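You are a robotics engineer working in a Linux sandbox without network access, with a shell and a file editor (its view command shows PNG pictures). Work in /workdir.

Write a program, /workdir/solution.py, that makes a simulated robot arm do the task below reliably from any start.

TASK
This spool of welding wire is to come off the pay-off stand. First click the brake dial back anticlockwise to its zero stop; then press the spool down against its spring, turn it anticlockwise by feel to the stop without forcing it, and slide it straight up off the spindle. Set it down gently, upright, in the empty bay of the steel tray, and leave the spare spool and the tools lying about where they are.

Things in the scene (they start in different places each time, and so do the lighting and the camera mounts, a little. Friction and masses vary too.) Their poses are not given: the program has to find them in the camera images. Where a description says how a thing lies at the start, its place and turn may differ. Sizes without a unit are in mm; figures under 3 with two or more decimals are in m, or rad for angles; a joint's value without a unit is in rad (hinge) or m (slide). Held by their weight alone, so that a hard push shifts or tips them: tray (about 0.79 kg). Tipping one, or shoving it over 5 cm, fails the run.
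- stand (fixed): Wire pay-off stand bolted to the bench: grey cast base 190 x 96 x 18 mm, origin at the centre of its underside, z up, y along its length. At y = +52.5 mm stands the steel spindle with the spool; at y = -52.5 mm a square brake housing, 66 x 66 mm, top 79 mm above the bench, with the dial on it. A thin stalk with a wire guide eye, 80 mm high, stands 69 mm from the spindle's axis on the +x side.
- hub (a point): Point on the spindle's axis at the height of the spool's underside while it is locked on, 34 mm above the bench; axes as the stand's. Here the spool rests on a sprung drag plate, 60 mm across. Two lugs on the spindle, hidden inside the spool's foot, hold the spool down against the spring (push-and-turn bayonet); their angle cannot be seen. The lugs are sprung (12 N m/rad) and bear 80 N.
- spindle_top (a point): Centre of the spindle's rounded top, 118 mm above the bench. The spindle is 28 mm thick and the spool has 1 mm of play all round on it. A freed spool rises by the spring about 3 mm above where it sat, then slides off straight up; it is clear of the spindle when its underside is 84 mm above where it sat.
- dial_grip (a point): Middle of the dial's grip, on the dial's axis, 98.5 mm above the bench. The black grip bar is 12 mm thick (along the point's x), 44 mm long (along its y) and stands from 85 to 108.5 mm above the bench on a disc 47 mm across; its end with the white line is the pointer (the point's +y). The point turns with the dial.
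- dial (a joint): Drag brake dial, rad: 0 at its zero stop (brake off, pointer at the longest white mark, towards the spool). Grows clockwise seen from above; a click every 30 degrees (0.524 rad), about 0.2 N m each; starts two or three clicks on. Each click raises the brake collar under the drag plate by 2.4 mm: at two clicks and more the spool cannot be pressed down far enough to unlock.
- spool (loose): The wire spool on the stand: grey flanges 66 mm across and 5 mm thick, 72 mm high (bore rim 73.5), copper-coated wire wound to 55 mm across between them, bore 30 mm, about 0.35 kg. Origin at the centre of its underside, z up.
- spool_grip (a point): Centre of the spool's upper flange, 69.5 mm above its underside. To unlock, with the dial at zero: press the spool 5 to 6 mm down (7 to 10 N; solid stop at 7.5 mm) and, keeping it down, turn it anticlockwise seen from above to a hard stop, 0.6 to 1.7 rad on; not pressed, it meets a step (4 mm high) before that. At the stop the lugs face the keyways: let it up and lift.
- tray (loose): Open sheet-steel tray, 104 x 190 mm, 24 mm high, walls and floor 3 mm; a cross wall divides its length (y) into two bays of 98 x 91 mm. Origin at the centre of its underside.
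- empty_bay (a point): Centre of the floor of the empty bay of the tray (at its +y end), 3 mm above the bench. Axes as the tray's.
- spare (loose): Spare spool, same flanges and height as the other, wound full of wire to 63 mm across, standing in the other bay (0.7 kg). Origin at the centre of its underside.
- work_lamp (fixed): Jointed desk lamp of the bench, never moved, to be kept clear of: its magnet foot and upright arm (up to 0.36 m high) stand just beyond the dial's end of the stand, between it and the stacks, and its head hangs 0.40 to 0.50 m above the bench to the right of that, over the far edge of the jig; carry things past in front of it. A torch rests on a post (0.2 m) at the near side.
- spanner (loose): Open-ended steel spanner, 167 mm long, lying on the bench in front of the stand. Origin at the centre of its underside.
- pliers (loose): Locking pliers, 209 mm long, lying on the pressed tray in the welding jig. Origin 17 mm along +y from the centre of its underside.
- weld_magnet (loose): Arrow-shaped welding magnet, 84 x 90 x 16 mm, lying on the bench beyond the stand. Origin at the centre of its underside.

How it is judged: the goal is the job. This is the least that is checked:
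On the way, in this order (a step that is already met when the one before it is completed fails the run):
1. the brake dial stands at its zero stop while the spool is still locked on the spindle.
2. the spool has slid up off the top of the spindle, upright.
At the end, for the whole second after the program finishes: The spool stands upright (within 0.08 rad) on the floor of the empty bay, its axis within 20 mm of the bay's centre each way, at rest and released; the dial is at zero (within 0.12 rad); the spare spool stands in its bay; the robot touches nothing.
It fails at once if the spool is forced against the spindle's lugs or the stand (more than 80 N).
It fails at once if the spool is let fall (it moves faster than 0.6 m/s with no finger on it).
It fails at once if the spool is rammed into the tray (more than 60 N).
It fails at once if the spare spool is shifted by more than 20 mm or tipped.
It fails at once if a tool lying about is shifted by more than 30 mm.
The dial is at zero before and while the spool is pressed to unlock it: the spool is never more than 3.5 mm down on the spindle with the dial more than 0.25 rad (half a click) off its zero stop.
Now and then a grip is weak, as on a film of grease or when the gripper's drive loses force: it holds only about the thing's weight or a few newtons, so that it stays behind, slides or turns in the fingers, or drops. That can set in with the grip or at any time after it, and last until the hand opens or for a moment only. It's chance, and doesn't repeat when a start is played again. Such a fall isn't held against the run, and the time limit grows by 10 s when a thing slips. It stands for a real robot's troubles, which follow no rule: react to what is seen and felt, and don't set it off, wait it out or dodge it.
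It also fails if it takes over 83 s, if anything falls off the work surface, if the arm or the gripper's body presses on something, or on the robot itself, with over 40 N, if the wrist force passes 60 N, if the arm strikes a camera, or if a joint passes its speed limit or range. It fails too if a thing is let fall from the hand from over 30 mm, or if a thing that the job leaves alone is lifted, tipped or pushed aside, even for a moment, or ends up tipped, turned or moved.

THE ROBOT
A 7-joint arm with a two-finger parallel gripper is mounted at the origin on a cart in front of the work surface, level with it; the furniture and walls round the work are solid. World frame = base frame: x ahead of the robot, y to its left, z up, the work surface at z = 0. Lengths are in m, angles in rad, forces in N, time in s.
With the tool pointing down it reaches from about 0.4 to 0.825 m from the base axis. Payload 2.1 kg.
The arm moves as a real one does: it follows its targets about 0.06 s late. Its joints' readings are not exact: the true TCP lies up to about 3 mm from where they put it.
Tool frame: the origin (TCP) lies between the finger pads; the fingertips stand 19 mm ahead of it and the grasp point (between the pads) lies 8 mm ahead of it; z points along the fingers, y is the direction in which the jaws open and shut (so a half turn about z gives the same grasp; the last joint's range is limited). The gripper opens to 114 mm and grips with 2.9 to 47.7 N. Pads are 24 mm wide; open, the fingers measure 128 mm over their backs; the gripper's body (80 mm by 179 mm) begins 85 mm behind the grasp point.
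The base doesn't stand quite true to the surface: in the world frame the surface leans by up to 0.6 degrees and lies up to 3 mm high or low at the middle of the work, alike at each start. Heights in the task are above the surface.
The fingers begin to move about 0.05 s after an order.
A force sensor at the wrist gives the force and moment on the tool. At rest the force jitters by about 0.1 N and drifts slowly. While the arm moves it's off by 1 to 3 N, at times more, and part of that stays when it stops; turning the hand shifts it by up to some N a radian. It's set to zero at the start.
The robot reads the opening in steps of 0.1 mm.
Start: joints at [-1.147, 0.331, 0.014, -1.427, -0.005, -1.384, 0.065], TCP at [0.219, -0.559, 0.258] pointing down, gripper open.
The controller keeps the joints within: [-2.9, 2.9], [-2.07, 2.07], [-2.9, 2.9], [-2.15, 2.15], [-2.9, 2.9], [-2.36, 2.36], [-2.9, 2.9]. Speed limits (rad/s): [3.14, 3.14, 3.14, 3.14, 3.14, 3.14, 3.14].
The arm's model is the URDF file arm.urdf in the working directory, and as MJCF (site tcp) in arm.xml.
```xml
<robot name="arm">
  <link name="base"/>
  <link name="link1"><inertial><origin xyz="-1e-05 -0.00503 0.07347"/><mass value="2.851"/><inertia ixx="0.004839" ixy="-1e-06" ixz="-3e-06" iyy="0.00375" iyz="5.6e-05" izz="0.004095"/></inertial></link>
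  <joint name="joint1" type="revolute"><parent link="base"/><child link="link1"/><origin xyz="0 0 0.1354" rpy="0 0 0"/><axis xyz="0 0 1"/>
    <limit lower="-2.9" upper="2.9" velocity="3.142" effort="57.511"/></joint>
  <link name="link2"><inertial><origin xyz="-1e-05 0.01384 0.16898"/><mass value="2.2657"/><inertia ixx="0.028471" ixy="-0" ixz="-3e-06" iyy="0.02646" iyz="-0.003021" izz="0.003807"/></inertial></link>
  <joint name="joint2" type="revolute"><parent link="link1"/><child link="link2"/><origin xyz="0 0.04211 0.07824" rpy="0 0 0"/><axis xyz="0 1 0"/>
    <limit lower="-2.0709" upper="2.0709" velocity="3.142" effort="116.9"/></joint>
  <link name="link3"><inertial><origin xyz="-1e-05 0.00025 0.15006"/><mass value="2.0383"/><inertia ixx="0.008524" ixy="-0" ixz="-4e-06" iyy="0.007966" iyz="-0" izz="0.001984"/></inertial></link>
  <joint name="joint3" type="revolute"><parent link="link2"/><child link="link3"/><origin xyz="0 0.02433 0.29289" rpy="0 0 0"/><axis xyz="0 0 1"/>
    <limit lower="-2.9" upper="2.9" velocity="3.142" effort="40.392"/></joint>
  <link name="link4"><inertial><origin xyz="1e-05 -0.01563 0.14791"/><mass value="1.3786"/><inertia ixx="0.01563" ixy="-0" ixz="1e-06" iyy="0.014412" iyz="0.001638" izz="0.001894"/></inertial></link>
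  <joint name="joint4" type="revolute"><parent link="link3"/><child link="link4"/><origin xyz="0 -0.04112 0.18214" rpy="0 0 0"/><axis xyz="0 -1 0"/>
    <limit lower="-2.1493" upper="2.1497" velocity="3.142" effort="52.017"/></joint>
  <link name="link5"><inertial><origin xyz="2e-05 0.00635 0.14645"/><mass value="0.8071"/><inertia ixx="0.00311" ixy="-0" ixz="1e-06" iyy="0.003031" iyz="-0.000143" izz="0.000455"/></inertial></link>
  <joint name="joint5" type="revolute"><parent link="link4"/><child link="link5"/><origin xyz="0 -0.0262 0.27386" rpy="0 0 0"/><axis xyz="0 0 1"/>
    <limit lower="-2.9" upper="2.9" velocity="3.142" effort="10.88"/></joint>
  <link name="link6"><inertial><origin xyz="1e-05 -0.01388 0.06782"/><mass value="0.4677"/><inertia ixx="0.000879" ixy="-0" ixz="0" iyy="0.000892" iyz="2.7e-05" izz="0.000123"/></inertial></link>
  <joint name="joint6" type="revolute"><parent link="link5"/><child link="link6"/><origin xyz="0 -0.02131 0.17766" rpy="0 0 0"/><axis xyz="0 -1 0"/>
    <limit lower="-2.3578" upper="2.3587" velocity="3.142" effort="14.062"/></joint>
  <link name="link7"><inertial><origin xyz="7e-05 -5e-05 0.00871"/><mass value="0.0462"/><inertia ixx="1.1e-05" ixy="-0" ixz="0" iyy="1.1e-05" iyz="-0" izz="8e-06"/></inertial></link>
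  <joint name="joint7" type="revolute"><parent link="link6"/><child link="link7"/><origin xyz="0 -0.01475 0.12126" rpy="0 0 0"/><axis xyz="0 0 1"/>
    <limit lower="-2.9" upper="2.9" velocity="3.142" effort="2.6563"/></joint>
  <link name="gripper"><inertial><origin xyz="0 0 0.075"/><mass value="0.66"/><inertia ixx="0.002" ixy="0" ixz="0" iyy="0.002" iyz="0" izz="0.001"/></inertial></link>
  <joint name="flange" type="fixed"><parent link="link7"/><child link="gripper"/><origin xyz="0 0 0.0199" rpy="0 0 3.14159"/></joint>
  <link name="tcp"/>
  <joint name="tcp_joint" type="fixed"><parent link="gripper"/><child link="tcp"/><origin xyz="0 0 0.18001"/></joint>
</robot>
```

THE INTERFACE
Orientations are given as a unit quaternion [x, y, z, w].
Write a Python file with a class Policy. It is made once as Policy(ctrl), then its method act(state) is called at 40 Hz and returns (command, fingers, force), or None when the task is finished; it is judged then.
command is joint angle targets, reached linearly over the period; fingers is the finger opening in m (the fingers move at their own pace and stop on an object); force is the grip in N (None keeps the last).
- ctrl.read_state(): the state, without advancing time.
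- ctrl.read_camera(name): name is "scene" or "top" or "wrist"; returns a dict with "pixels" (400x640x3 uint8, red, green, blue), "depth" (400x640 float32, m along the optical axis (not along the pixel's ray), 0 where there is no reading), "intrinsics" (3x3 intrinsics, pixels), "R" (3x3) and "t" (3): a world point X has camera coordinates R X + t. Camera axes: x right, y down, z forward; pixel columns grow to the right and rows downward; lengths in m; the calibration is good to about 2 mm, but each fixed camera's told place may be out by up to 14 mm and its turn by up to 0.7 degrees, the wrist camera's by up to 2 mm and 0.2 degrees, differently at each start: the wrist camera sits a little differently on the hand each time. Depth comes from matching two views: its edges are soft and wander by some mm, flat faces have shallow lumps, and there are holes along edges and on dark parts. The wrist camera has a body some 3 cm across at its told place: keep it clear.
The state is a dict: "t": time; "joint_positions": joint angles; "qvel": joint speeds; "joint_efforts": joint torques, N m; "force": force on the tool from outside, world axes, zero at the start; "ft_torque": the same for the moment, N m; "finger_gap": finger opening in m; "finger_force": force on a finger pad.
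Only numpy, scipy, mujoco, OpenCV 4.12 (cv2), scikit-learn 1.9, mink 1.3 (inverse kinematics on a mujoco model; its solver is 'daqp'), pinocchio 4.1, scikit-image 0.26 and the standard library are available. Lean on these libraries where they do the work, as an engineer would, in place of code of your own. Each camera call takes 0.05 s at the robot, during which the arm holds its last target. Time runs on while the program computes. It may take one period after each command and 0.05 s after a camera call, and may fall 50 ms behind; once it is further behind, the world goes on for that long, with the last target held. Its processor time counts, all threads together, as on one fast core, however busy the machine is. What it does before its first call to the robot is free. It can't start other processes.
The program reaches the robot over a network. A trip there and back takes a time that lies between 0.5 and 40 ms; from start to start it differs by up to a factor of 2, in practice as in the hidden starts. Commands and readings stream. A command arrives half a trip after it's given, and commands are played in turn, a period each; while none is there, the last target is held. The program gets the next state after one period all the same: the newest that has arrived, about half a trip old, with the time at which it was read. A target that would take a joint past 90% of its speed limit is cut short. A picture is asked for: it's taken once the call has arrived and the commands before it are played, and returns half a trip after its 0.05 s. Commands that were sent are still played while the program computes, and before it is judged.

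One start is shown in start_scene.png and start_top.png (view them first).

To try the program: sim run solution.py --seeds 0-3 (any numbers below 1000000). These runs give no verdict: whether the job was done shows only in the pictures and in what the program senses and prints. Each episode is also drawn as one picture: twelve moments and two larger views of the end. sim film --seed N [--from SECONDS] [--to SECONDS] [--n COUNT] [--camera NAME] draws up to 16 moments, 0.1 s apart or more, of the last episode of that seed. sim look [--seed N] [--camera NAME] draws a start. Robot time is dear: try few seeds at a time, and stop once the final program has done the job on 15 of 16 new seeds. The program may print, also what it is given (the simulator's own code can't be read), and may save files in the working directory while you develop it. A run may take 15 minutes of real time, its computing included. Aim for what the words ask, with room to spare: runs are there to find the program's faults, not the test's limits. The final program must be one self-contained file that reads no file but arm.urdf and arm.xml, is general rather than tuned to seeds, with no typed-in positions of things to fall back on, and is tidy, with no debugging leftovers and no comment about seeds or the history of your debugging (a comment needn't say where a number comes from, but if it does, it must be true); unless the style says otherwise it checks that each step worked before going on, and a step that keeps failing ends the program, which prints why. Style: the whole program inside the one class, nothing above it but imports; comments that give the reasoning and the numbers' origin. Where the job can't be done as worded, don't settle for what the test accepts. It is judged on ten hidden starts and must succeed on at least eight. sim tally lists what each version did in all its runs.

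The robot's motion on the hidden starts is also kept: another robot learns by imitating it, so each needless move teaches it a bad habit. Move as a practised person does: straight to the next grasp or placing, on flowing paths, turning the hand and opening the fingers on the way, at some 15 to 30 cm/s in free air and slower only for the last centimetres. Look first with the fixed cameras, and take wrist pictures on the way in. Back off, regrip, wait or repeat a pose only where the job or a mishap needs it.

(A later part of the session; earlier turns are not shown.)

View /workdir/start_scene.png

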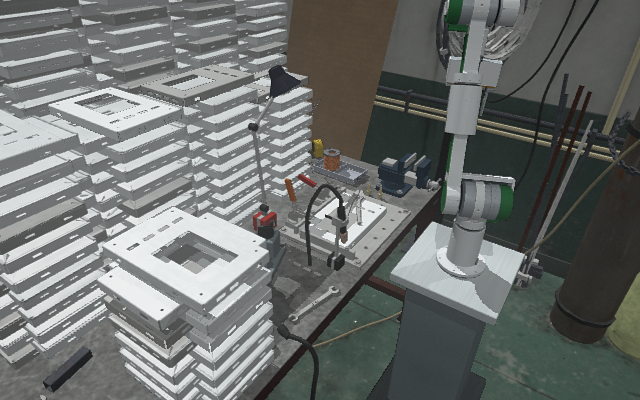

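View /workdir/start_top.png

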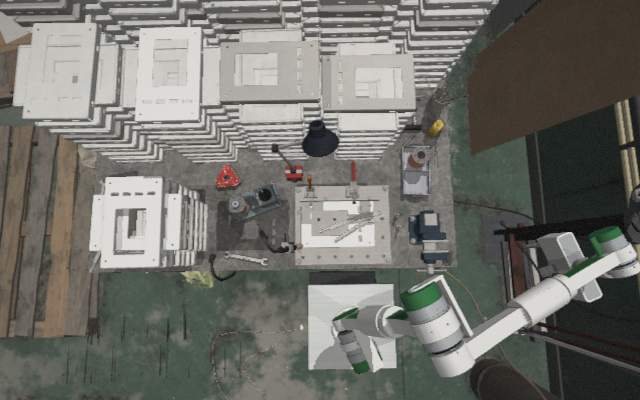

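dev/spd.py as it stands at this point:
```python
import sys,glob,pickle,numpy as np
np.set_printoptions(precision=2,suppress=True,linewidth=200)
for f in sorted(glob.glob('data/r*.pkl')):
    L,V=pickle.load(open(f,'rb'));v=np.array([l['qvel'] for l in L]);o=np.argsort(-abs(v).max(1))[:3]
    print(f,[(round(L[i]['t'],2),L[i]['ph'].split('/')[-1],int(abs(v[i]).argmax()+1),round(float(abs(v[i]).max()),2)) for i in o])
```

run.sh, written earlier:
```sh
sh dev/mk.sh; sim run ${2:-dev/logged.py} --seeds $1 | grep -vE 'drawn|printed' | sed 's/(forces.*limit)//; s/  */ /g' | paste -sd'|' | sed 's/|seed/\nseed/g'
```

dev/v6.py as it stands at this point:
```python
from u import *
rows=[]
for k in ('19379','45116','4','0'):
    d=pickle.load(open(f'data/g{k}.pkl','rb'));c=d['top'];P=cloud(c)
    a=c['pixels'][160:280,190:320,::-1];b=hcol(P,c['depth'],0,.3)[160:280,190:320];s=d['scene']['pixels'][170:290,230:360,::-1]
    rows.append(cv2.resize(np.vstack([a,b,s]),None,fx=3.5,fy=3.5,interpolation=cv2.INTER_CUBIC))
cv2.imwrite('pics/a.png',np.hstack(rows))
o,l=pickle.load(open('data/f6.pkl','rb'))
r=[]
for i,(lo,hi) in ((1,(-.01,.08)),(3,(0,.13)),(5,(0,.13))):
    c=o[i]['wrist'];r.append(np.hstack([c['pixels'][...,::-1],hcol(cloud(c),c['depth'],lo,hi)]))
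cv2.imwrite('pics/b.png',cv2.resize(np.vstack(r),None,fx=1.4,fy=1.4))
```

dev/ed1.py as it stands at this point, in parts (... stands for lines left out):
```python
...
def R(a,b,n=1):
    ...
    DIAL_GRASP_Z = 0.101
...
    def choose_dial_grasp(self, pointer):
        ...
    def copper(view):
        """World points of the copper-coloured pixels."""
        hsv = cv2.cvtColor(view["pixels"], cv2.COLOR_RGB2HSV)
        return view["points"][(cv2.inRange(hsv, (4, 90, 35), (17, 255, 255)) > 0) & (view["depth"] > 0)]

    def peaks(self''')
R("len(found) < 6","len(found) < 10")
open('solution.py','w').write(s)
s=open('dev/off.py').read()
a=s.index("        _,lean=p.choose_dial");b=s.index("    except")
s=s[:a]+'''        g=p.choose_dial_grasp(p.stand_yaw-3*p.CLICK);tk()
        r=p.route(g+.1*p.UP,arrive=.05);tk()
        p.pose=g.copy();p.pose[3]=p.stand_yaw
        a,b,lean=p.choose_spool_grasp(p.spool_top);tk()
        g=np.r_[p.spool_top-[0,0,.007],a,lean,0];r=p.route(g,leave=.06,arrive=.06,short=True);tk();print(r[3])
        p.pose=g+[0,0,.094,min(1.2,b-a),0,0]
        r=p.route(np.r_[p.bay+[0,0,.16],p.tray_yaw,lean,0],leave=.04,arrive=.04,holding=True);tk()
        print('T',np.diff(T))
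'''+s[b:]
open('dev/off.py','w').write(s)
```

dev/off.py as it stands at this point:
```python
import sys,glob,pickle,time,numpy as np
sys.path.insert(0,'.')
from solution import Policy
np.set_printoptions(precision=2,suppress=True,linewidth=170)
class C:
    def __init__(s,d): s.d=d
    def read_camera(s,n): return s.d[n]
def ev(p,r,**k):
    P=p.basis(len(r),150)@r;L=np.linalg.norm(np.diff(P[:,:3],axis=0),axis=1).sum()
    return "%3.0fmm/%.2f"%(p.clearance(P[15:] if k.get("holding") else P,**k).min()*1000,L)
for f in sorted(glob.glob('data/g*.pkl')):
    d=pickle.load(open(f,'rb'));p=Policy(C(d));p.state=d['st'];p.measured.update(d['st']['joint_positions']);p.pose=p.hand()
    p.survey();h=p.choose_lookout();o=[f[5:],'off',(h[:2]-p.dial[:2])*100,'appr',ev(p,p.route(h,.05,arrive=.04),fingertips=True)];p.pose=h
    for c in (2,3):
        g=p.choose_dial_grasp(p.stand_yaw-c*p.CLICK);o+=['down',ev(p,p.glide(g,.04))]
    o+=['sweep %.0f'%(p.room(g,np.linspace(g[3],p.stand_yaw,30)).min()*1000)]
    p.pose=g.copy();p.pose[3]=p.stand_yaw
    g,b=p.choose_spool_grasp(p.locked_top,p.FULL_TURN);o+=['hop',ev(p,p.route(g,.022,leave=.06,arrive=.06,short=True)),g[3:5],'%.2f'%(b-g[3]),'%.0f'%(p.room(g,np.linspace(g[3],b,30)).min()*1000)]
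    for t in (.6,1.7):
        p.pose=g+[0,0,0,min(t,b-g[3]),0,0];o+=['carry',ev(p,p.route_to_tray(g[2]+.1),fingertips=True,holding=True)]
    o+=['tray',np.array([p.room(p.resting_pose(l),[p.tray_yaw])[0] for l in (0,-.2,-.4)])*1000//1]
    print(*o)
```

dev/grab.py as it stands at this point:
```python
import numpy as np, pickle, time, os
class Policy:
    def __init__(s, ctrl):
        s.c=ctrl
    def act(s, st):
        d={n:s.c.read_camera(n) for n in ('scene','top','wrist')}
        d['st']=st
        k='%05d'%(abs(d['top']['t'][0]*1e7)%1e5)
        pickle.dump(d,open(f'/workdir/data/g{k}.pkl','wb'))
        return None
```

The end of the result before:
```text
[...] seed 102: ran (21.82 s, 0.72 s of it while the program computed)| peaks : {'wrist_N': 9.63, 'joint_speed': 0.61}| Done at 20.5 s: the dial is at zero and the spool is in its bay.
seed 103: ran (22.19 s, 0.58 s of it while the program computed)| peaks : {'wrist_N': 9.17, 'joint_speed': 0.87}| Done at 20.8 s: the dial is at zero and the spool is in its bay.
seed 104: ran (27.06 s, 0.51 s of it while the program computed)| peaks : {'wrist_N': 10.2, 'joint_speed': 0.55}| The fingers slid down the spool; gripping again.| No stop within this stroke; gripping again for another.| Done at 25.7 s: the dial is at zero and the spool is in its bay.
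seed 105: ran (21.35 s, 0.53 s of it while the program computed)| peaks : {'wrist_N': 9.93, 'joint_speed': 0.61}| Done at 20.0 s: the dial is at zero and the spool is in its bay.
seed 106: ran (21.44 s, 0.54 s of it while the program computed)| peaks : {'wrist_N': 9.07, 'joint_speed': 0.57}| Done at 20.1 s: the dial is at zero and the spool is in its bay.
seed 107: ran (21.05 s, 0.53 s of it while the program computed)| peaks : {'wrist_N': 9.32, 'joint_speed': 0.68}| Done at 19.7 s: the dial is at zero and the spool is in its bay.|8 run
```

```bash
cd /workdir; cat > dev/ends.py <<'E'
import sys,glob,os,cv2,numpy as np
r=[]
for s in range(int(sys.argv[1]),int(sys.argv[2])+1):
    f=max(glob.glob(f'pics/film_*_{s}.png'),key=os.path.getmtime);im=cv2.imread(f)
    a=cv2.resize(im[675:1075,150:450],(240,320));b=cv2.resize(im[830:990,750:1050],(600,320),interpolation=cv2.INTER_CUBIC)
    x=np.hstack([a,b]);cv2.putText(x,str(s),(5,25),0,.8,(0,255,255),2);r.append(x)
cv2.imwrite('pics/a.png',np.vstack([np.hstack(r[i:i+2]) for i in range(0,len(r),2)]))
E
python dev/ends.py 100 107; rm -f data/r*; sh dev/run.sh 103-104; python dev/spd.py
```

View /workdir/pics/a.png

```text
seed 103: ran (21.87 s, 0.62 s of it while the program computed)| peaks : {'wrist_N': 9.05, 'joint_speed': 0.6}| flange [ 0.7 -26.6 -1.947]| clicks 3.03| clicks 0.01| grasp [ 0.408 0.339 0.093 -0.364 0. 0. ] 1.49| flange [-2.8 -4.2 0.228]| flange [-1.4 -2.1 -1.055]| flange [-0.7 0. -0.12]| Done at 20.5 s: the dial is at zero and the spool is in its bay.| log 24471
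seed 104: ran (27.15 s, 0.75 s of it while the program computed)| peaks : {'wrist_N': 9.52, 'joint_speed': 0.55}| flange [14.7 -3.5 -0.263]| clicks 2.02| clicks 0.02| grasp [ 0.527 0.462 0.095 -0.801 -0.2 0. ] -0.11| No stop within this stroke; gripping again for another.| flange [ 1.4 0. -0.101]| grasp [ 0.528 0.462 0.095 -0.803 -0.2 0. ] -0.11| No stop within this stroke; gripping again for another.| flange [1.4 0.7 2.547]| grasp [ 0.528 0.462 0.097 -0.725 -0.1 0. ] -0.72| flange [ 2.8 -8.4 -0.108]| flange [ 0.7 0. -0.774]| flange [ 0. 0. -0.466]| Done at 25.8 s: the dial is at zero and the spool is in its bay.| log 22827|2 run
data/r22827.pkl [(9.57, 'follow', 7, 1.71), (9.59, 'follow', 7, 1.7), (9.54, 'follow', 7, 1.67)]
data/r24471.pkl [(9.97, 'follow', 7, 1.89), (9.95, 'follow', 7, 1.88), (9.93, 'follow', 7, 1.87)]
```

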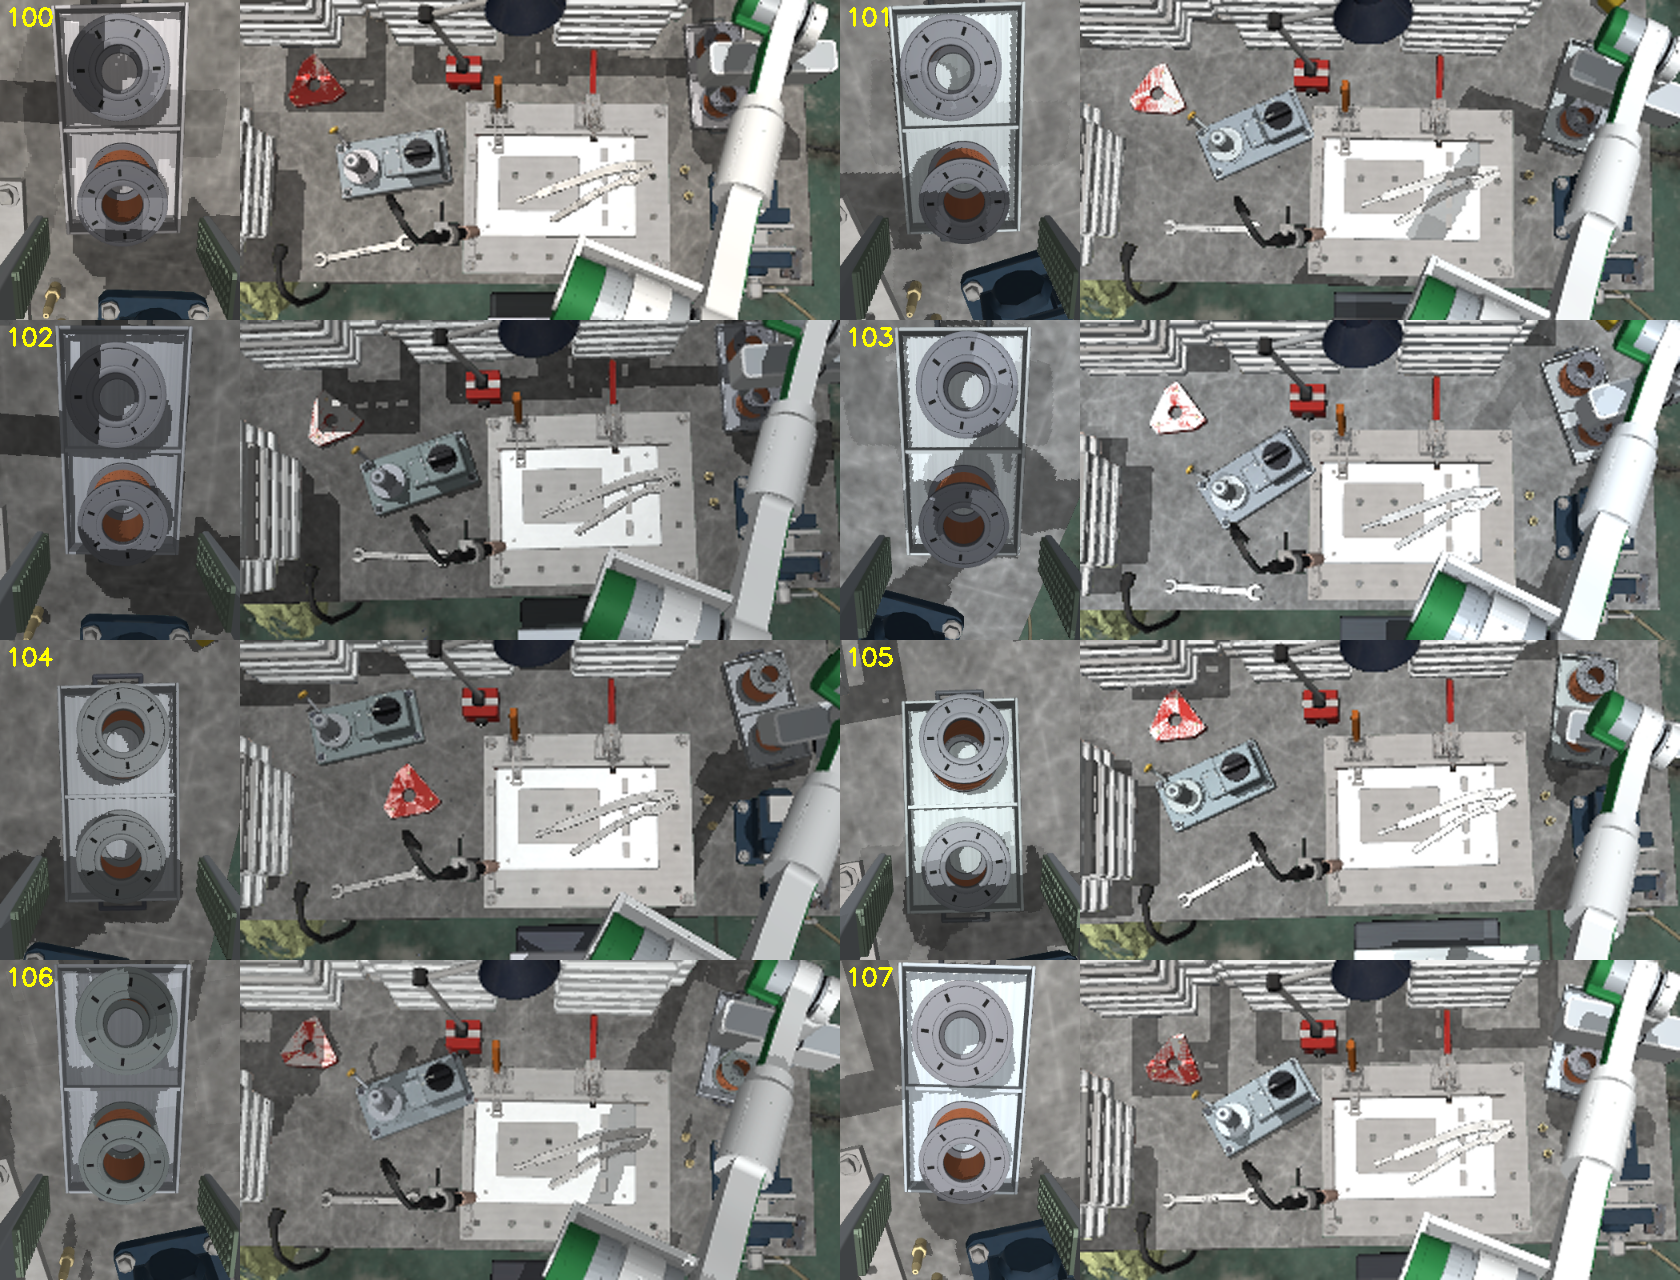

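```bash
cd /workdir; mkdir -p old; mv data/g*.pkl old/; sed -i "s/('scene','top','wrist')/('top',)/" dev/grab.py; sim run dev/grab.py --seeds 200-259 | tail -1; python - <<'E'
s=open('dev/off.py').read()
s=s.replace("o=[f[5:],'off',","o=[f[5:],p.dial[:2],p.locked_top[:2],p.bay[:2],'%.2f'%p.tray_yaw,").replace("    o+=['tray'","    0 and ['tray'").replace("for t in (.6,1.7)","for t in (1.2,)")
h,b=s.split("    p.survey()");b=("    p.survey()"+b).replace("\n    ","\n        ")
open('dev/off.py','w').write(h+"    try:\n    "+b+"    except p.Failed as e: print(f,'FAIL',e)\n")
E
OMP_NUM_THREADS=1 python dev/off.py | sed 's/mm//g'
```

```text
60 run
g00091.pkl [0.46 0.25] [0.41 0.35] [ 0.52 -0.28] -0.10 [-1. -1.] appr  44/0.85 down  22/0.10 down  33/0.10 sweep 21 hop  21/0.20 [-0.36  0.  ] 1.85 24 carry  27/0.67
g04592.pkl [0.41 0.33] [0.35 0.41] [ 0.55 -0.26] -0.21 [0. 0.] appr  39/0.92 down  38/0.10 down  36/0.10 sweep 17 hop  23/0.20 [ 0.96 -0.1 ] 1.85 21 carry  24/0.74
g04934.pkl [0.39 0.26] [0.36 0.36] [ 0.5  -0.25] 0.31 [1. 2.] appr  38/0.87 down   3/0.10 down  25/0.10 sweep 2 hop   8/0.23 [0.19 0.  ] 1.85 19 carry  25/0.67
g06613.pkl [0.45 0.23] [0.41 0.33] [ 0.53 -0.3 ] 0.00 [0. 0.] appr  41/0.83 down  21/0.10 down  28/0.10 sweep 21 hop  18/0.21 [-0.23  0.  ] 1.85 20 carry  27/0.68
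g07661.pkl [0.48 0.32] [0.45 0.42] [ 0.49 -0.25] 0.31 [-3.  0.] appr  45/0.92 down  18/0.10 down  32/0.11 sweep 14 hop  32/0.20 [0.92 0.  ] 1.85 19 carry  26/0.70
g09037.pkl [0.47 0.25] [0.44 0.35] [ 0.53 -0.25] -0.31 [-1.  0.] appr  44/0.86 down  22/0.10 down  37/0.10 sweep 15 hop  18/0.20 [0.77 0.  ] 1.85 21 carry  26/0.64
g10164.pkl [0.43 0.28] [0.39 0.38] [ 0.5  -0.29] 0.21 [-1.  0.] appr  46/0.88 down  24/0.10 down  46/0.10 sweep 19 hop  24/0.21 [0.09 0.  ] 1.85 21 carry  28/0.71
g11755.pkl [0.48 0.25] [0.45 0.35] [ 0.5  -0.27] 0.21 [-1.  0.] appr  45/0.86 down  25/0.10 down  30/0.10 sweep 14 hop  14/0.20 [0.91 0.  ] 1.85 26 carry  26/0.66
g13042.pkl [0.48 0.25] [0.45 0.35] [ 0.52 -0.34] 0.10 [-1. -1.] appr  45/0.85 down  22/0.10 down  32/0.10 sweep 18 hop  23/0.20 [0.91 0.  ] 1.85 26 carry  27/0.73
g13487.pkl [0.47 0.27] [0.42 0.36] [ 0.54 -0.27] -0.31 [-3.  0.] appr  48/0.87 down  17/0.10 down  35/0.11 sweep 15 hop  25/0.20 [0.04 0.  ] 1.85 24 carry  27/0.69
g14447.pkl [0.45 0.26] [0.4  0.35] [ 0.5  -0.31] 0.00 [-1. -1.] appr  43/0.85 down  21/0.10 down  41/0.10 sweep 20 hop  22/0.20 [0.98 0.  ] 1.85 22 carry  26/0.70
g15705.pkl [0.46 0.31] [0.44 0.42] [ 0.54 -0.26] 0.10 [0. 0.] appr  45/0.92 down  32/0.10 down  41/0.10 sweep 31 hop  26/0.20 [ 0.63 -0.1 ] 1.85 25 carry  26/0.72
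g16310.pkl [0.45 0.31] [0.43 0.41] [ 0.55 -0.26] -0.10 [0. 0.] appr  47/0.91 down  40/0.10 down  43/0.10 sweep 17 hop  22/0.20 [ 0.78 -0.1 ] 1.85 18 carry  29/0.72
g20403.pkl [0.45 0.26] [0.41 0.35] [ 0.54 -0.27] 0.21 [0. 0.] appr  44/0.86 down  26/0.10 down  30/0.10 sweep 17 hop  22/0.20 [-0.27  0.  ] 1.85 21 carry  25/0.67
g21250.pkl [0.46 0.26] [0.43 0.36] [ 0.49 -0.28] -0.31 [-1.  0.] appr  45/0.86 down  22/0.10 down  36/0.10 sweep 16 hop  21/0.20 [0.79 0.  ] 1.85 24 carry  27/0.68
g27886.pkl [0.43 0.33] [0.39 0.42] [ 0.54 -0.29] 0.10 [0. 0.] appr  43/0.93 down  47/0.10 down  44/0.10 sweep 20 hop  17/0.20 [ 0.62 -0.3 ] 1.85 17 carry  27/0.76
g30178.pkl [0.41 0.31] [0.39 0.41] [ 0.5  -0.26] -0.31 [0. 0.] appr  36/0.90 down  39/0.10 down  24/0.10 sweep 19 hop  19/0.20 [-0.86  0.  ] 1.85 21 carry  26/0.72
g30879.pkl [0.49 0.25] [0.45 0.35] [ 0.55 -0.25] -0.10 [-2. -1.] appr  45/0.85 down  14/0.10 down  31/0.10 sweep 13 hop  21/0.20 [0.91 0.  ] 1.85 25 carry  25/0.65
g31643.pkl [0.44 0.31] [0.4  0.41] [ 0.5  -0.33] 0.21 [0. 0.] appr  46/0.91 down  45/0.10 down  39/0.10 sweep 18 hop  18/0.20 [ 1.05 -0.1 ] 1.85 25 carry  29/0.77
g33525.pkl [0.37 0.27] [0.34 0.38] [ 0.48 -0.25] 0.10 [3. 1.] appr  39/0.87 down  -4/0.11 down  11/0.11 sweep -5 hop   3/0.26 [0.39 0.1 ] 1.85 22 carry  24/0.71
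g35545.pkl [0.47 0.35] [0.43 0.44] [ 0.49 -0.29] -0.10 [-1.  0.] appr  41/0.95 down  39/0.10 down  38/0.10 sweep 38 hop  25/0.20 [ 0.74 -0.2 ] 1.85 23 carry  26/0.77
g41513.pkl [0.46 0.23] [0.42 0.33] [ 0.51 -0.27] 0.10 [-1.  0.] appr  45/0.83 down  29/0.10 down  31/0.10 sweep 15 hop  15/0.20 [0.92 0.  ] 1.85 19 carry  26/0.65
g42363.pkl [0.45 0.25] [0.42 0.35] [ 0.53 -0.24] 0.00 [-1.  1.] appr  44/0.86 down  37/0.10 down  25/0.10 sweep 23 hop  20/0.20 [-0.21  0.  ] 1.85 23 carry  25/0.64
g42619.pkl [0.48 0.27] [0.46 0.38] [ 0.53 -0.24] 0.00 [-1. -1.] appr  44/0.87 down  20/0.10 down  28/0.10 sweep 15 hop  17/0.20 [0.86 0.  ] 1.85 25 carry  26/0.66
g43387.pkl [0.48 0.26] [0.45 0.36] [ 0.53 -0.27] -0.21 [0. 0.] appr  45/0.87 down  30/0.10 down  28/0.10 sweep 18 hop  22/0.20 [0.77 0.  ] 1.85 21 carry  27/0.67
g43558.pkl [0.45 0.25] [0.43 0.36] [ 0.5  -0.27] -0.21 [0. 0.] appr  42/0.86 down  39/0.10 down  24/0.10 sweep 19 hop  19/0.20 [0.71 0.  ] 1.85 24 carry  27/0.67
g44584.pkl [0.42 0.32] [0.38 0.41] [ 0.49 -0.25] 0.21 [-1.  0.] appr  46/0.91 down  42/0.10 down  41/0.10 sweep 16 hop  17/0.20 [0.99 0.  ] 1.85 17 carry  27/0.70
g45227.pkl [0.46 0.26] [0.42 0.35] [ 0.52 -0.25] 0.31 [-2.  0.] appr  45/0.86 down  21/0.10 down  34/0.10 sweep 18 hop  23/0.20 [-0.13  0.  ] 1.85 23 carry  25/0.65
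g47923.pkl [0.46 0.28] [0.39 0.36] [ 0.51 -0.32] -0.10 [-2.  1.] appr  44/0.89 down  20/0.10 down  38/0.10 sweep 26 hop  17/0.21 [-0.08  0.  ] 1.85 19 carry  26/0.72
g48790.pkl [0.47 0.32] [0.43 0.42] [ 0.54 -0.29] 0.21 [0. 0.] appr  40/0.94 down  44/0.10 down  41/0.10 sweep 41 hop  15/0.20 [ 0.72 -0.2 ] 1.85 15 carry  27/0.75
g51319.pkl [0.48 0.27] [0.42 0.35] [ 0.53 -0.28] 0.21 [-3.  2.] appr  46/0.89 down  20/0.11 down  25/0.11 sweep 15 hop  22/0.20 [1.18 0.  ] 1.85 18 carry  29/0.68
g51759.pkl [0.57 0.37] [0.53 0.47] [ 0.52 -0.27] -0.21 [-2.  0.] appr  42/1.00 down  20/0.11 down  11/0.10 sweep 11 hop  11/0.22 [-1.34  0.  ] 0.69 12 carry  26/0.79
g54093.pkl [0.39 0.33] [0.35 0.43] [ 0.53 -0.23] 0.00 [0. 0.] appr  37/0.91 down  24/0.10 down  41/0.10 sweep 11 hop  16/0.21 [ 0.44 -0.1 ] 1.85 23 carry  26/0.72
g54173.pkl [0.43 0.28] [0.42 0.38] [ 0.51 -0.26] -0.10 [0. 0.] appr  45/0.88 down  38/0.10 down  40/0.10 sweep 19 hop  20/0.20 [0.07 0.  ] 1.85 21 carry  26/0.69
g55298.pkl [0.46 0.29] [0.4  0.37] [ 0.48 -0.33] 0.00 [-2.  1.] appr  42/0.89 down  18/0.10 down  26/0.10 sweep 21 hop  22/0.20 [-0.01  0.  ] 1.85 22 carry  29/0.74
g55995.pkl [0.46 0.26] [0.41 0.35] [ 0.53 -0.28] 0.21 [-2.  0.] appr  45/0.86 down  21/0.10 down  35/0.10 sweep 21 hop  24/0.20 [-0.12  0.  ] 1.85 19 carry  27/0.68
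g57454.pkl [0.49 0.25] [0.43 0.34] [ 0.5  -0.32] 0.10 [-3.  2.] appr  43/0.87 down   9/0.11 down  25/0.11 sweep 9 hop  14/0.21 [1.07 0.  ] 1.85 16 carry  26/0.69
g62073.pkl [0.46 0.26] [0.41 0.35] [ 0.5  -0.31] -0.21 [-2.  0.] appr  46/0.86 down  18/0.10 down  31/0.10 sweep 18 hop  22/0.20 [-0.35  0.  ] 1.85 23 carry  27/0.70
g63275.pkl [0.49 0.27] [0.45 0.37] [ 0.5  -0.25] -0.31 [-3.  0.] appr  46/0.87 down  16/0.10 down  26/0.11 sweep 14 hop  23/0.21 [0.86 0.  ] 1.85 25 carry  28/0.66
g63339.pkl [0.47 0.26] [0.42 0.35] [ 0.52 -0.26] -0.31 [-1.  0.] appr  46/0.86 down  19/0.10 down  34/0.10 sweep 19 hop  19/0.21 [-0.22  0.  ] 1.85 23 carry  27/0.65
g63523.pkl [0.47 0.31] [0.41 0.39] [ 0.52 -0.27] -0.21 [-2.  1.] appr  43/0.92 down  25/0.10 down  26/0.10 sweep 24 hop  27/0.20 [1.01 0.  ] 1.85 24 carry  28/0.70
g68653.pkl [0.44 0.25] [0.41 0.35] [ 0.5  -0.32] -0.10 [0. 0.] appr  40/0.86 down  25/0.10 down  26/0.10 sweep 14 hop  21/0.20 [-0.05  0.  ] 1.85 21 carry  28/0.72
g69141.pkl [0.47 0.26] [0.42 0.35] [ 0.52 -0.31] -0.10 [-2.  0.] appr  46/0.86 down  20/0.10 down  37/0.10 sweep 19 hop  20/0.20 [-0.21  0.  ] 1.85 23 carry  28/0.70
g70492.pkl [0.4  0.34] [0.37 0.43] [ 0.55 -0.24] -0.21 [0. 0.] appr  39/0.96 down  27/0.10 down  27/0.10 sweep 19 hop  19/0.21 [ 0.66 -0.2 ] 1.85 21 carry  25/0.74
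g70596.pkl [0.44 0.34] [0.39 0.43] [ 0.52 -0.23] 0.10 [0. 0.] appr  44/0.93 down  48/0.10 down  47/0.10 sweep 17 hop  17/0.20 [ 1.02 -0.1 ] 1.85 21 carry  23/0.71
g71423.pkl [0.46 0.26] [0.44 0.36] [ 0.54 -0.25] 0.00 [0. 0.] appr  45/0.87 down  35/0.10 down  27/0.10 sweep 20 hop  20/0.20 [0.79 0.  ] 1.85 27 carry  25/0.66
g74399.pkl [0.45 0.25] [0.41 0.35] [ 0.51 -0.33] 0.21 [0. 0.] appr  46/0.85 down  25/0.10 down  41/0.10 sweep 24 hop  18/0.21 [-0.12  0.  ] 1.85 21 carry  29/0.72
g78536.pkl [0.5  0.26] [0.44 0.34] [ 0.53 -0.28] -0.10 [-3.  3.] appr  45/0.89 down  17/0.11 down  15/0.11 sweep 9 hop  21/0.20 [-0.32  0.  ] 1.85 21 carry  26/0.66
g80372.pkl [0.39 0.33] [0.34 0.43] [ 0.53 -0.26] 0.10 [0. 0.] appr  39/0.97 down  38/0.10 down  33/0.10 sweep 19 hop  17/0.23 [ 0.69 -0.1 ] 1.85 20 carry  23/0.76
g81092.pkl [0.45 0.31] [0.42 0.41] [ 0.51 -0.25] -0.31 [0. 0.] appr  42/0.91 down  40/0.10 down  42/0.10 sweep 15 hop  15/0.20 [ 0.8 -0.1] 1.85 25 carry  29/0.70
g87938.pkl [0.48 0.25] [0.43 0.34] [ 0.51 -0.26] 0.00 [-2.  0.] appr  42/0.86 down  18/0.10 down  31/0.10 sweep 18 hop  21/0.20 [-0.31  0.  ] 1.85 24 carry  27/0.64
g90329.pkl [0.49 0.25] [0.44 0.34] [ 0.55 -0.26] -0.21 [-3.  1.] appr  44/0.86 down  17/0.11 down  26/0.11 sweep 15 hop  21/0.20 [0.91 0.  ] 1.85 18 carry  25/0.65
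g92066.pkl [0.47 0.29] [0.42 0.38] [ 0.52 -0.27] 0.31 [-2.  2.] appr  43/0.91 down  26/0.10 down  22/0.10 sweep 20 hop  24/0.20 [1.14 0.  ] 1.85 24 carry  27/0.69
g94202.pkl [0.5 0.3] [0.46 0.4 ] [ 0.5  -0.32] 0.31 [-2.  2.] appr  42/0.93 down  27/0.10 down  20/0.10 sweep 19 hop  28/0.20 [1.04 0.  ] 1.85 25 carry  26/0.76
g94281.pkl [0.39 0.29] [0.37 0.4 ] [ 0.5  -0.31] 0.10 [-2.  2.] appr  39/0.96 down  25/0.10 down  -0/0.11 sweep -0 hop   2/0.23 [0.46 0.  ] 1.85 21 carry  23/0.76
g95597.pkl [0.44 0.3 ] [0.4 0.4] [ 0.51 -0.28] -0.10 [-1.  0.] appr  42/0.89 down  20/0.10 down  44/0.10 sweep 20 hop  20/0.20 [0.89 0.  ] 1.85 21 carry  27/0.72
g97312.pkl [0.43 0.35] [0.42 0.46] [ 0.53 -0.24] 0.00 [0. 0.] appr  46/0.94 down  41/0.10 down  41/0.10 sweep 29 hop  17/0.21 [ 0.86 -0.4 ] 1.85 17 carry  26/0.74
g97883.pkl [0.46 0.25] [0.41 0.35] [ 0.52 -0.31] 0.10 [-1. -1.] appr  46/0.84 down  22/0.10 down  36/0.10 sweep 21 hop  20/0.20 [-0.29  0.  ] 1.85 25 carry  27/0.70
g98143.pkl [0.45 0.25] [0.39 0.34] [ 0.51 -0.34] 0.10 [-1. -2.] appr  39/0.83 down  17/0.10 down  40/0.10 sweep 17 hop  16/0.21 [-0.11  0.  ] 1.85 17 carry  26/0.72
g98718.pkl [0.46 0.27] [0.44 0.38] [ 0.5  -0.26] 0.21 [0. 0.] appr  43/0.88 down  26/0.10 down  32/0.10 sweep 16 hop  19/0.20 [0.88 0.  ] 1.85 26 carry  27/0.67
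```

```bash
cd /workdir; sim look --seed 200 --camera top; cat > dev/id.py <<'E'
import glob,os,pickle,subprocess,cv2,numpy as np,re
F=sorted(glob.glob('data/g*.pkl'),key=os.path.getmtime)
for k in ('04934','33525','94281','51759'):
    i=F.index(f'data/g{k}.pkl');a=pickle.load(open(F[i],'rb'))['top']['pixels'][...,::-1].astype(float);r=[]
    for s in range(max(200,199+i),min(259,201+i)+1):
        o=subprocess.run(f'sim look --seed {s} --camera top',shell=True,capture_output=True,text=True).stdout
        b=cv2.resize(cv2.imread(re.search(r'/\S+png',o).group()),(640,400)).astype(float)
        r.append((round(np.corrcoef(a.ravel(),b.ravel())[0,1],3),s))
    print(k,sorted(r)[::-1])
E
python dev/id.py
```

```text
picture: /workdir/pics/look_1.png
04934 [(np.float64(1.0), 200), (np.float64(0.774), 201)]
33525 [(np.float64(1.0), 232), (np.float64(0.79), 231), (np.float64(0.757), 233)]
94281 [(np.float64(1.0), 250), (np.float64(0.783), 251), (np.float64(0.779), 249)]
51759 [(np.float64(1.0), 231), (np.float64(0.829), 230), (np.float64(0.79), 232)]
```

```bash
cd /workdir; cat >> dev/wrap.py <<'E'
    def choose_dial_grasp(s,p):
        r=super().choose_dial_grasp(p);print('  dial',r[3:],'%.0f'%(1000*s.room(r,np.linspace(p,s.stand_yaw,20)).min()));return r
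E
sh dev/run.sh 200-200; sh dev/run.sh 231-232; sh dev/run.sh 250-250; sim film --seed 232 --from 4.5 --to 10.5 --n 12 --camera scene
```

```text
seed 200: ran (21.82 s, 0.71 s of it while the program computed)| peaks : {'wrist_N': 9.32, 'joint_speed': 0.75}| dial [0.493 0. 0.32 ] 2| flange [ 7.7 10.5 -4.452]| clicks 2.45| dial [0.557 0. 0.32 ] 6| clicks 0.05| grasp [0.373 0.373 0.091 0.191 0. 0. ] 2.04| flange [2.8 0. 1.827]| flange [0. 0. 0.07]| flange [ 0. 0. -0.243]| Done at 20.4 s: the dial is at zero and the spool is in its bay.| log 04934|1 run
seed 231: ran (24.57 s, 0.78 s of it while the program computed)| peaks : {'wrist_N': 10.31, 'joint_speed': 0.71}| dial [ 0.611 -0.1 -0.32 ] 17| flange [-19.6 11.2 0.751]| clicks 2.41| dial [ 0.686 -0.1 -0.32 ] 23| clicks 0.02| grasp [ 0.513 0.482 0.096 -1.461 -0.1 0. ] -0.46| No stop within this stroke; gripping again for another.| flange [ 1.4 -0.7 2.357]| grasp [ 0.515 0.482 0.098 -0.769 0. 0. ] -0.77| flange [ 5.6 -4.2 -0.211]| flange [ 0.7 -0.7 -0.781]| flange [ 0. 0. -0.253]| Done at 23.2 s: the dial is at zero and the spool is in its bay.| log 51759
seed 232: ran (20.95 s, 0.73 s of it while the program computed)| peaks : {'wrist_N': 10.37, 'joint_speed': 0.57}| dial [0.521 0. 0.32 ] -5| flange [11.9 -2.1 -2.867]| clicks 2.04| dial [ 0.814 -0.2 0.32 ] -2| clicks 0.03| grasp [0.356 0.373 0.092 0.444 0.1 0. ] 2.29| flange [ 6.3 -0.7 2.908]| flange [ 0.7 -2.1 0.699]| flange [ 0. 0. -0.587]| Done at 19.6 s: the dial is at zero and the spool is in its bay.| log 33525|2 run
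seed 250: ran (22.35 s, 0.55 s of it while the program computed)| peaks : {'wrist_N': 9.81, 'joint_speed': 0.54}| dial [0.459 0.5 0.16 ] 4| flange [ 0.7 -9.8 -2.013]| clicks 2.05| dial [0.792 0.1 0.32 ] 5| clicks 0.04| grasp [0.372 0.389 0.093 0.444 0. 0. ] 2.29| flange [4.2 0.7 2.39]| flange [-0.7 -1.4 0.131]| flange [ 0. 0. -0.66]| Done at 21.0 s: the dial is at zero and the spool is in its bay.| log 94281|1 run
picture: /workdir/pics/part_1_232.png
```

View /workdir/pics/part_1_232.png

```bash
cd /workdir; python - <<'E'
import pickle,numpy as np,glob,itertools
for f in sorted(glob.glob('data/r*.pkl')):
    L,V=pickle.load(open(f,'rb'));o=[]
    for ph,g in itertools.groupby(L,key=lambda l:l['ph']):
        g=list(g)
        if ph.endswith('follow'):
            F=np.array([l['force'] for l in g]);o.append('%.1f'%np.linalg.norm(F[4:]-F[:-4],axis=1).max() if len(F)>4 else '-')
    i=max(i for i,l in enumerate(L) if l['ph'].endswith('set_down'));print(f,'force jumps in free moves',o,'touch N %.1f'%max(l['f'][2] for l in L[i:i+8]), 'z',(L[i]['hand'][2]*1000).round(1))
E
python dev/spd.py
```

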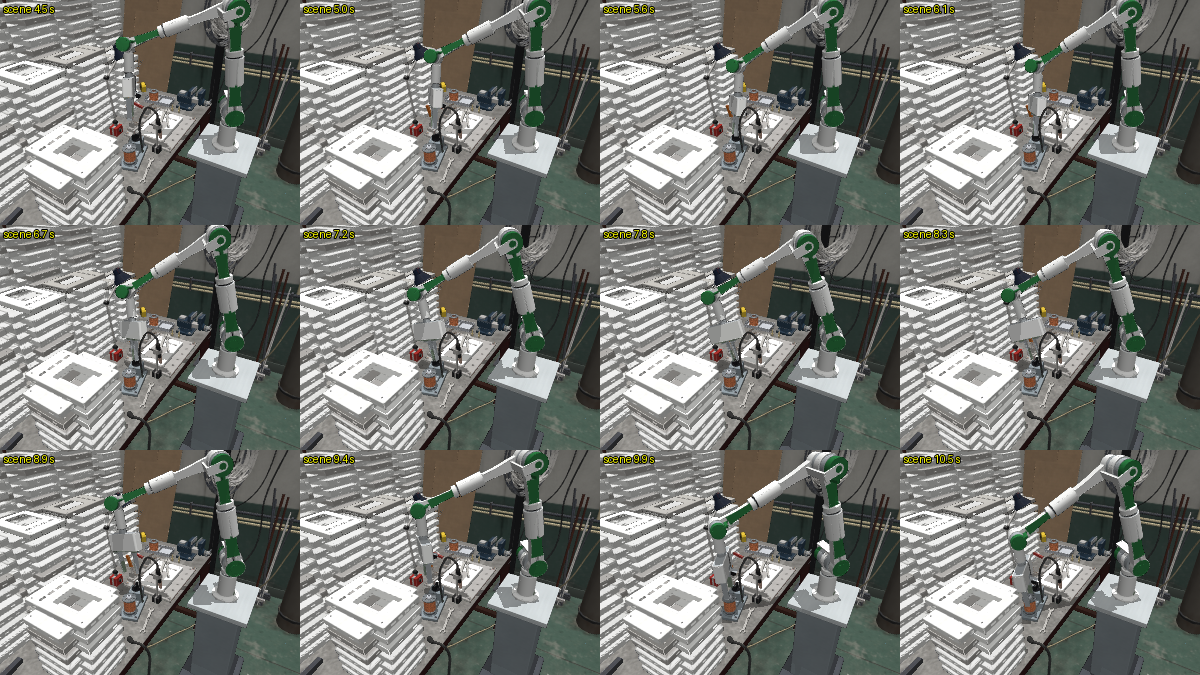

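```text
data/r04934.pkl force jumps in free moves ['2.5', '2.7', '3.2', '1.7'] touch N 6.8 z 60.7
data/r22827.pkl force jumps in free moves ['2.5', '2.3', '2.0', '1.7', '2.6', '1.4'] touch N 6.5 z 63.9
data/r24471.pkl force jumps in free moves ['2.7', '2.0', '3.2', '1.3'] touch N 6.6 z 63.3
data/r33525.pkl force jumps in free moves ['2.6', '3.0', '3.5', '1.8'] touch N 5.6 z 62.2
data/r51759.pkl force jumps in free moves ['2.8', '2.5', '1.3', '3.3', '1.8'] touch N 5.1 z 64.9
data/r94281.pkl force jumps in free moves ['2.6', '2.6', '2.7', '1.4'] touch N 5.3 z 63.3
data/r04934.pkl [(10.29, 'follow', 7, 1.85), (10.37, 'follow', 7, 1.85), (10.34, 'follow', 7, 1.84)]
data/r22827.pkl [(9.57, 'follow', 7, 1.71), (9.59, 'follow', 7, 1.7), (9.54, 'follow', 7, 1.67)]
data/r24471.pkl [(9.97, 'follow', 7, 1.89), (9.95, 'follow', 7, 1.88), (9.93, 'follow', 7, 1.87)]
data/r33525.pkl [(9.47, 'follow', 7, 1.77), (9.25, 'follow', 7, 1.69), (9.2, 'follow', 7, 1.69)]
data/r51759.pkl [(8.57, 'turn_dial', 7, 2.05), (10.11, 'follow', 7, 2.0), (10.08, 'follow', 7, 1.97)]
data/r94281.pkl [(9.96, 'follow', 7, 1.69), (9.98, 'follow', 7, 1.68), (9.93, 'follow', 7, 1.67)]
```

```bash
cd /workdir; sh dev/run.sh 108-115 solution.py; python dev/ends.py 108 115; sim tally | tail -12; grep -nE 'seed|debug' solution.py; awk 'length>105' solution.py; python -m pyflakes solution.py 2>&1 | head
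```

View /workdir/pics/a.png

```text
seed 108: ran (21.0 s, 0.88 s of it while the program computed)| peaks : {'wrist_N': 9.22, 'joint_speed': 0.53}| Done at 19.6 s: the dial is at zero and the spool is in its bay.
seed 109: ran (21.87 s, 0.73 s of it while the program computed)| peaks : {'wrist_N': 9.46, 'joint_speed': 0.6}| Done at 20.5 s: the dial is at zero and the spool is in its bay.
seed 110: ran (21.99 s, 0.5 s of it while the program computed)| peaks : {'wrist_N': 9.45, 'joint_speed': 0.7}| Done at 20.6 s: the dial is at zero and the spool is in its bay.
seed 111: ran (21.65 s, 0.55 s of it while the program computed)| peaks : {'wrist_N': 9.71, 'joint_speed': 0.57}| Done at 20.3 s: the dial is at zero and the spool is in its bay.
seed 112: ran (21.02 s, 0.58 s of it while the program computed)| peaks : {'wrist_N': 10.31, 'joint_speed': 0.56}| Done at 19.7 s: the dial is at zero and the spool is in its bay.
seed 113: ran (22.01 s, 0.53 s of it while the program computed)| peaks : {'wrist_N': 9.73, 'joint_speed': 0.53}| Done at 20.6 s: the dial is at zero and the spool is in its bay.
seed 114: ran (21.97 s, 0.62 s of it while the program computed)| peaks : {'wrist_N': 9.18, 'joint_speed': 0.65}| Done at 20.6 s: the dial is at zero and the spool is in its bay.
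seed 115: ran (20.45 s, 0.57 s of it while the program computed)| peaks : {'wrist_N': 9.23, 'joint_speed': 0.51}| Done at 19.1 s: the dial is at zero and the spool is in its bay.|8 run
version 6, dev/logged.py: 13 runs, on seeds 0-1,3-13; peak wrist force 20 N, highest fall 0 mm, largest shift of a thing to be left alone 0 mm
version 7, dev/dial.py: 3 runs, on seeds 6,9,13; peak wrist force 7 N, highest fall 0 mm, largest shift of a thing to be left alone 0 mm
version 8, dev/dial.py: 6 runs, on seeds 3,6,8-9,11,13; peak wrist force 7 N, highest fall 0 mm, largest shift of a thing to be left alone 0 mm
version 9, dev/logged.py: 6 runs, on seeds 14-19; peak wrist force 11 N, highest fall 0 mm, largest shift of a thing to be left alone 0 mm
version 10, dev/fA.py: 1 runs, on seeds 20; peak wrist force 3 N, highest fall 0 mm, largest shift of a thing to be left alone 0 mm
version 11, dev/fB.py: 1 runs, on seeds 1; peak wrist force 16 N, highest fall 0 mm, largest shift of a thing to be left alone 0 mm
version 12, dev/fC.py: 1 runs, on seeds 21; peak wrist force 21 N, highest fall 0 mm, largest shift of a thing to be left alone 0 mm
version 13, dev/fA.py: 1 runs, on seeds 20; peak wrist force 10 N, highest fall 4 mm, largest shift of a thing to be left alone 0 mm
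version 14, solution.py as it stands: 16 runs, on seeds 100-115; peak wrist force 11 N, highest fall 0 mm, largest shift of a thing to be left alone 0 mm
version 15, dev/logged.py: 2 runs, on seeds 103-104; peak wrist force 10 N, highest fall 0 mm, largest shift of a thing to be left alone 0 mm
version 16, dev/grab.py: 60 runs, on seeds 200-259; peak wrist force 0 N, highest fall 0 mm, largest shift of a thing to be left alone 0 mm
version 17, dev/logged.py: 4 runs, on seeds 200,231-232,250; peak wrist force 10 N, highest fall 2 mm, largest shift of a thing to be left alone 0 mm
```

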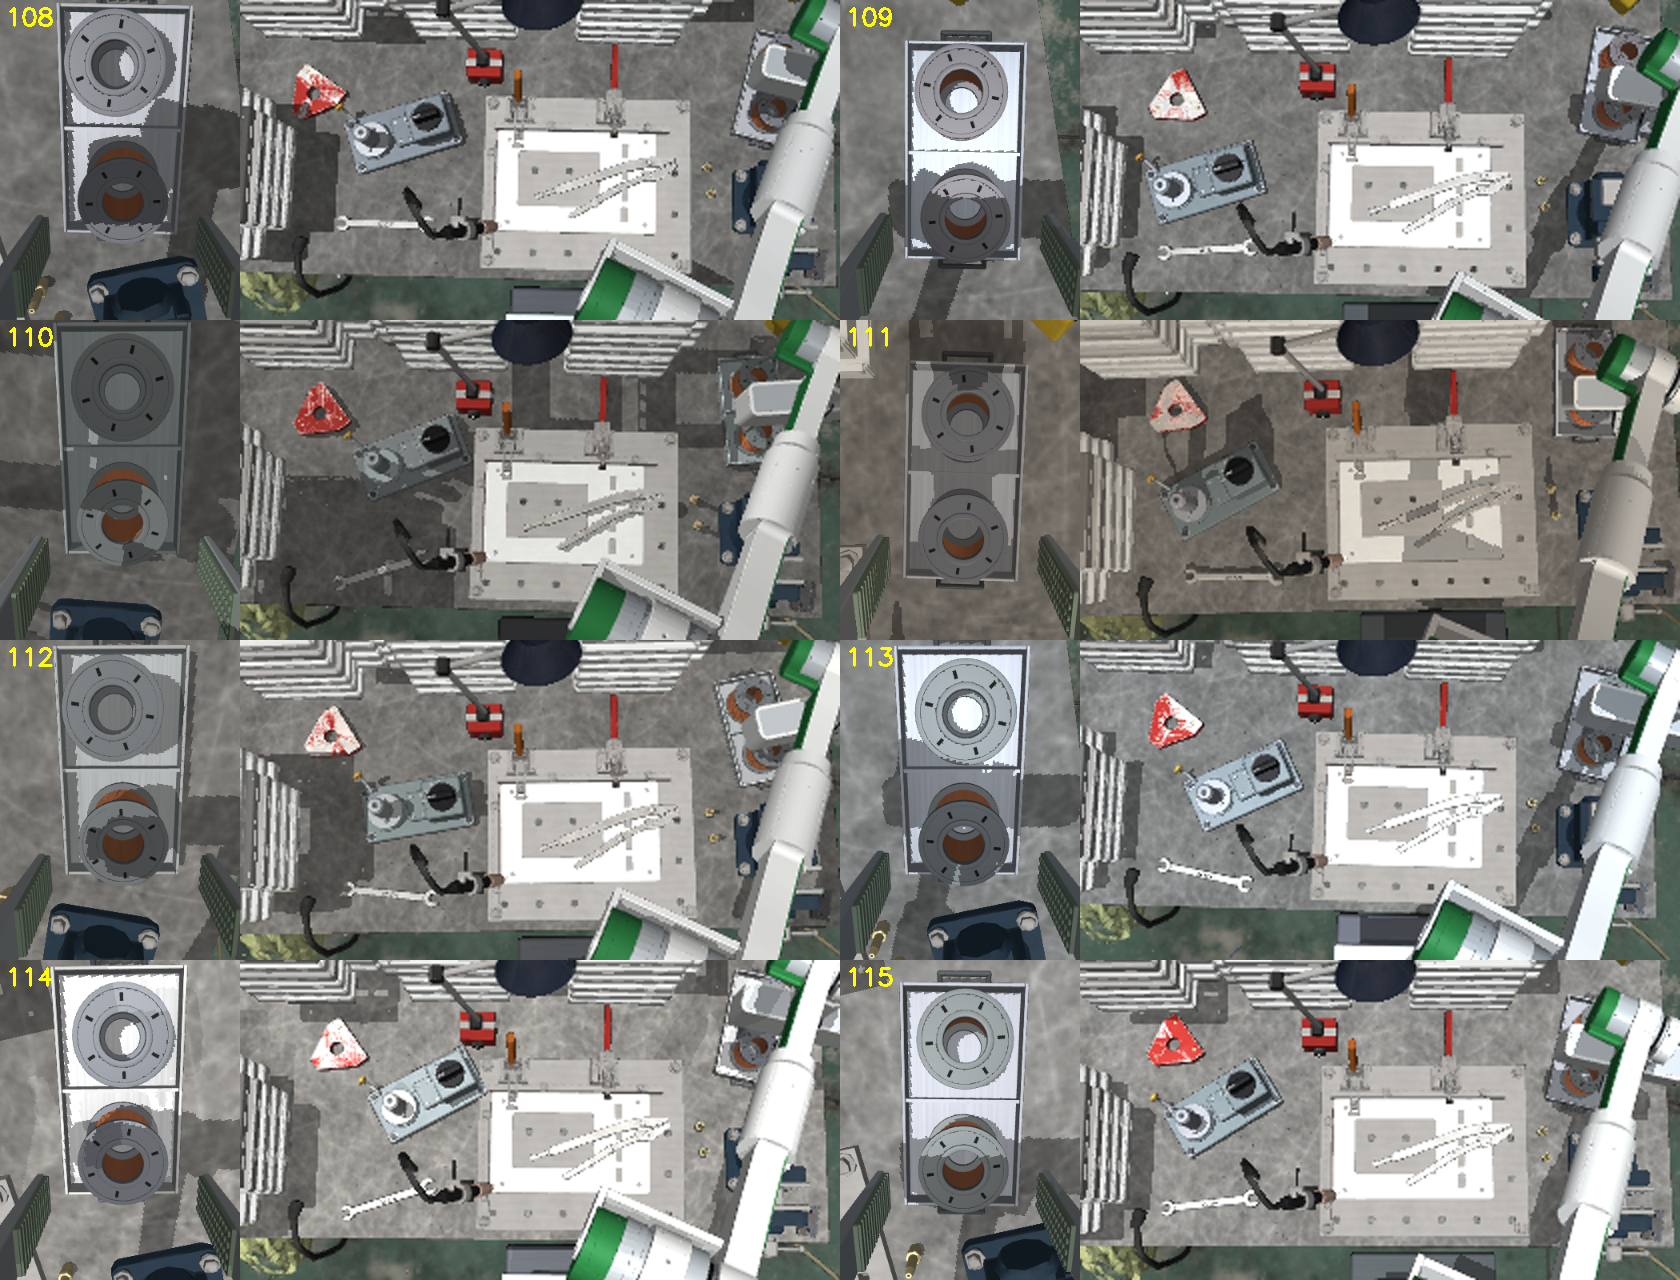

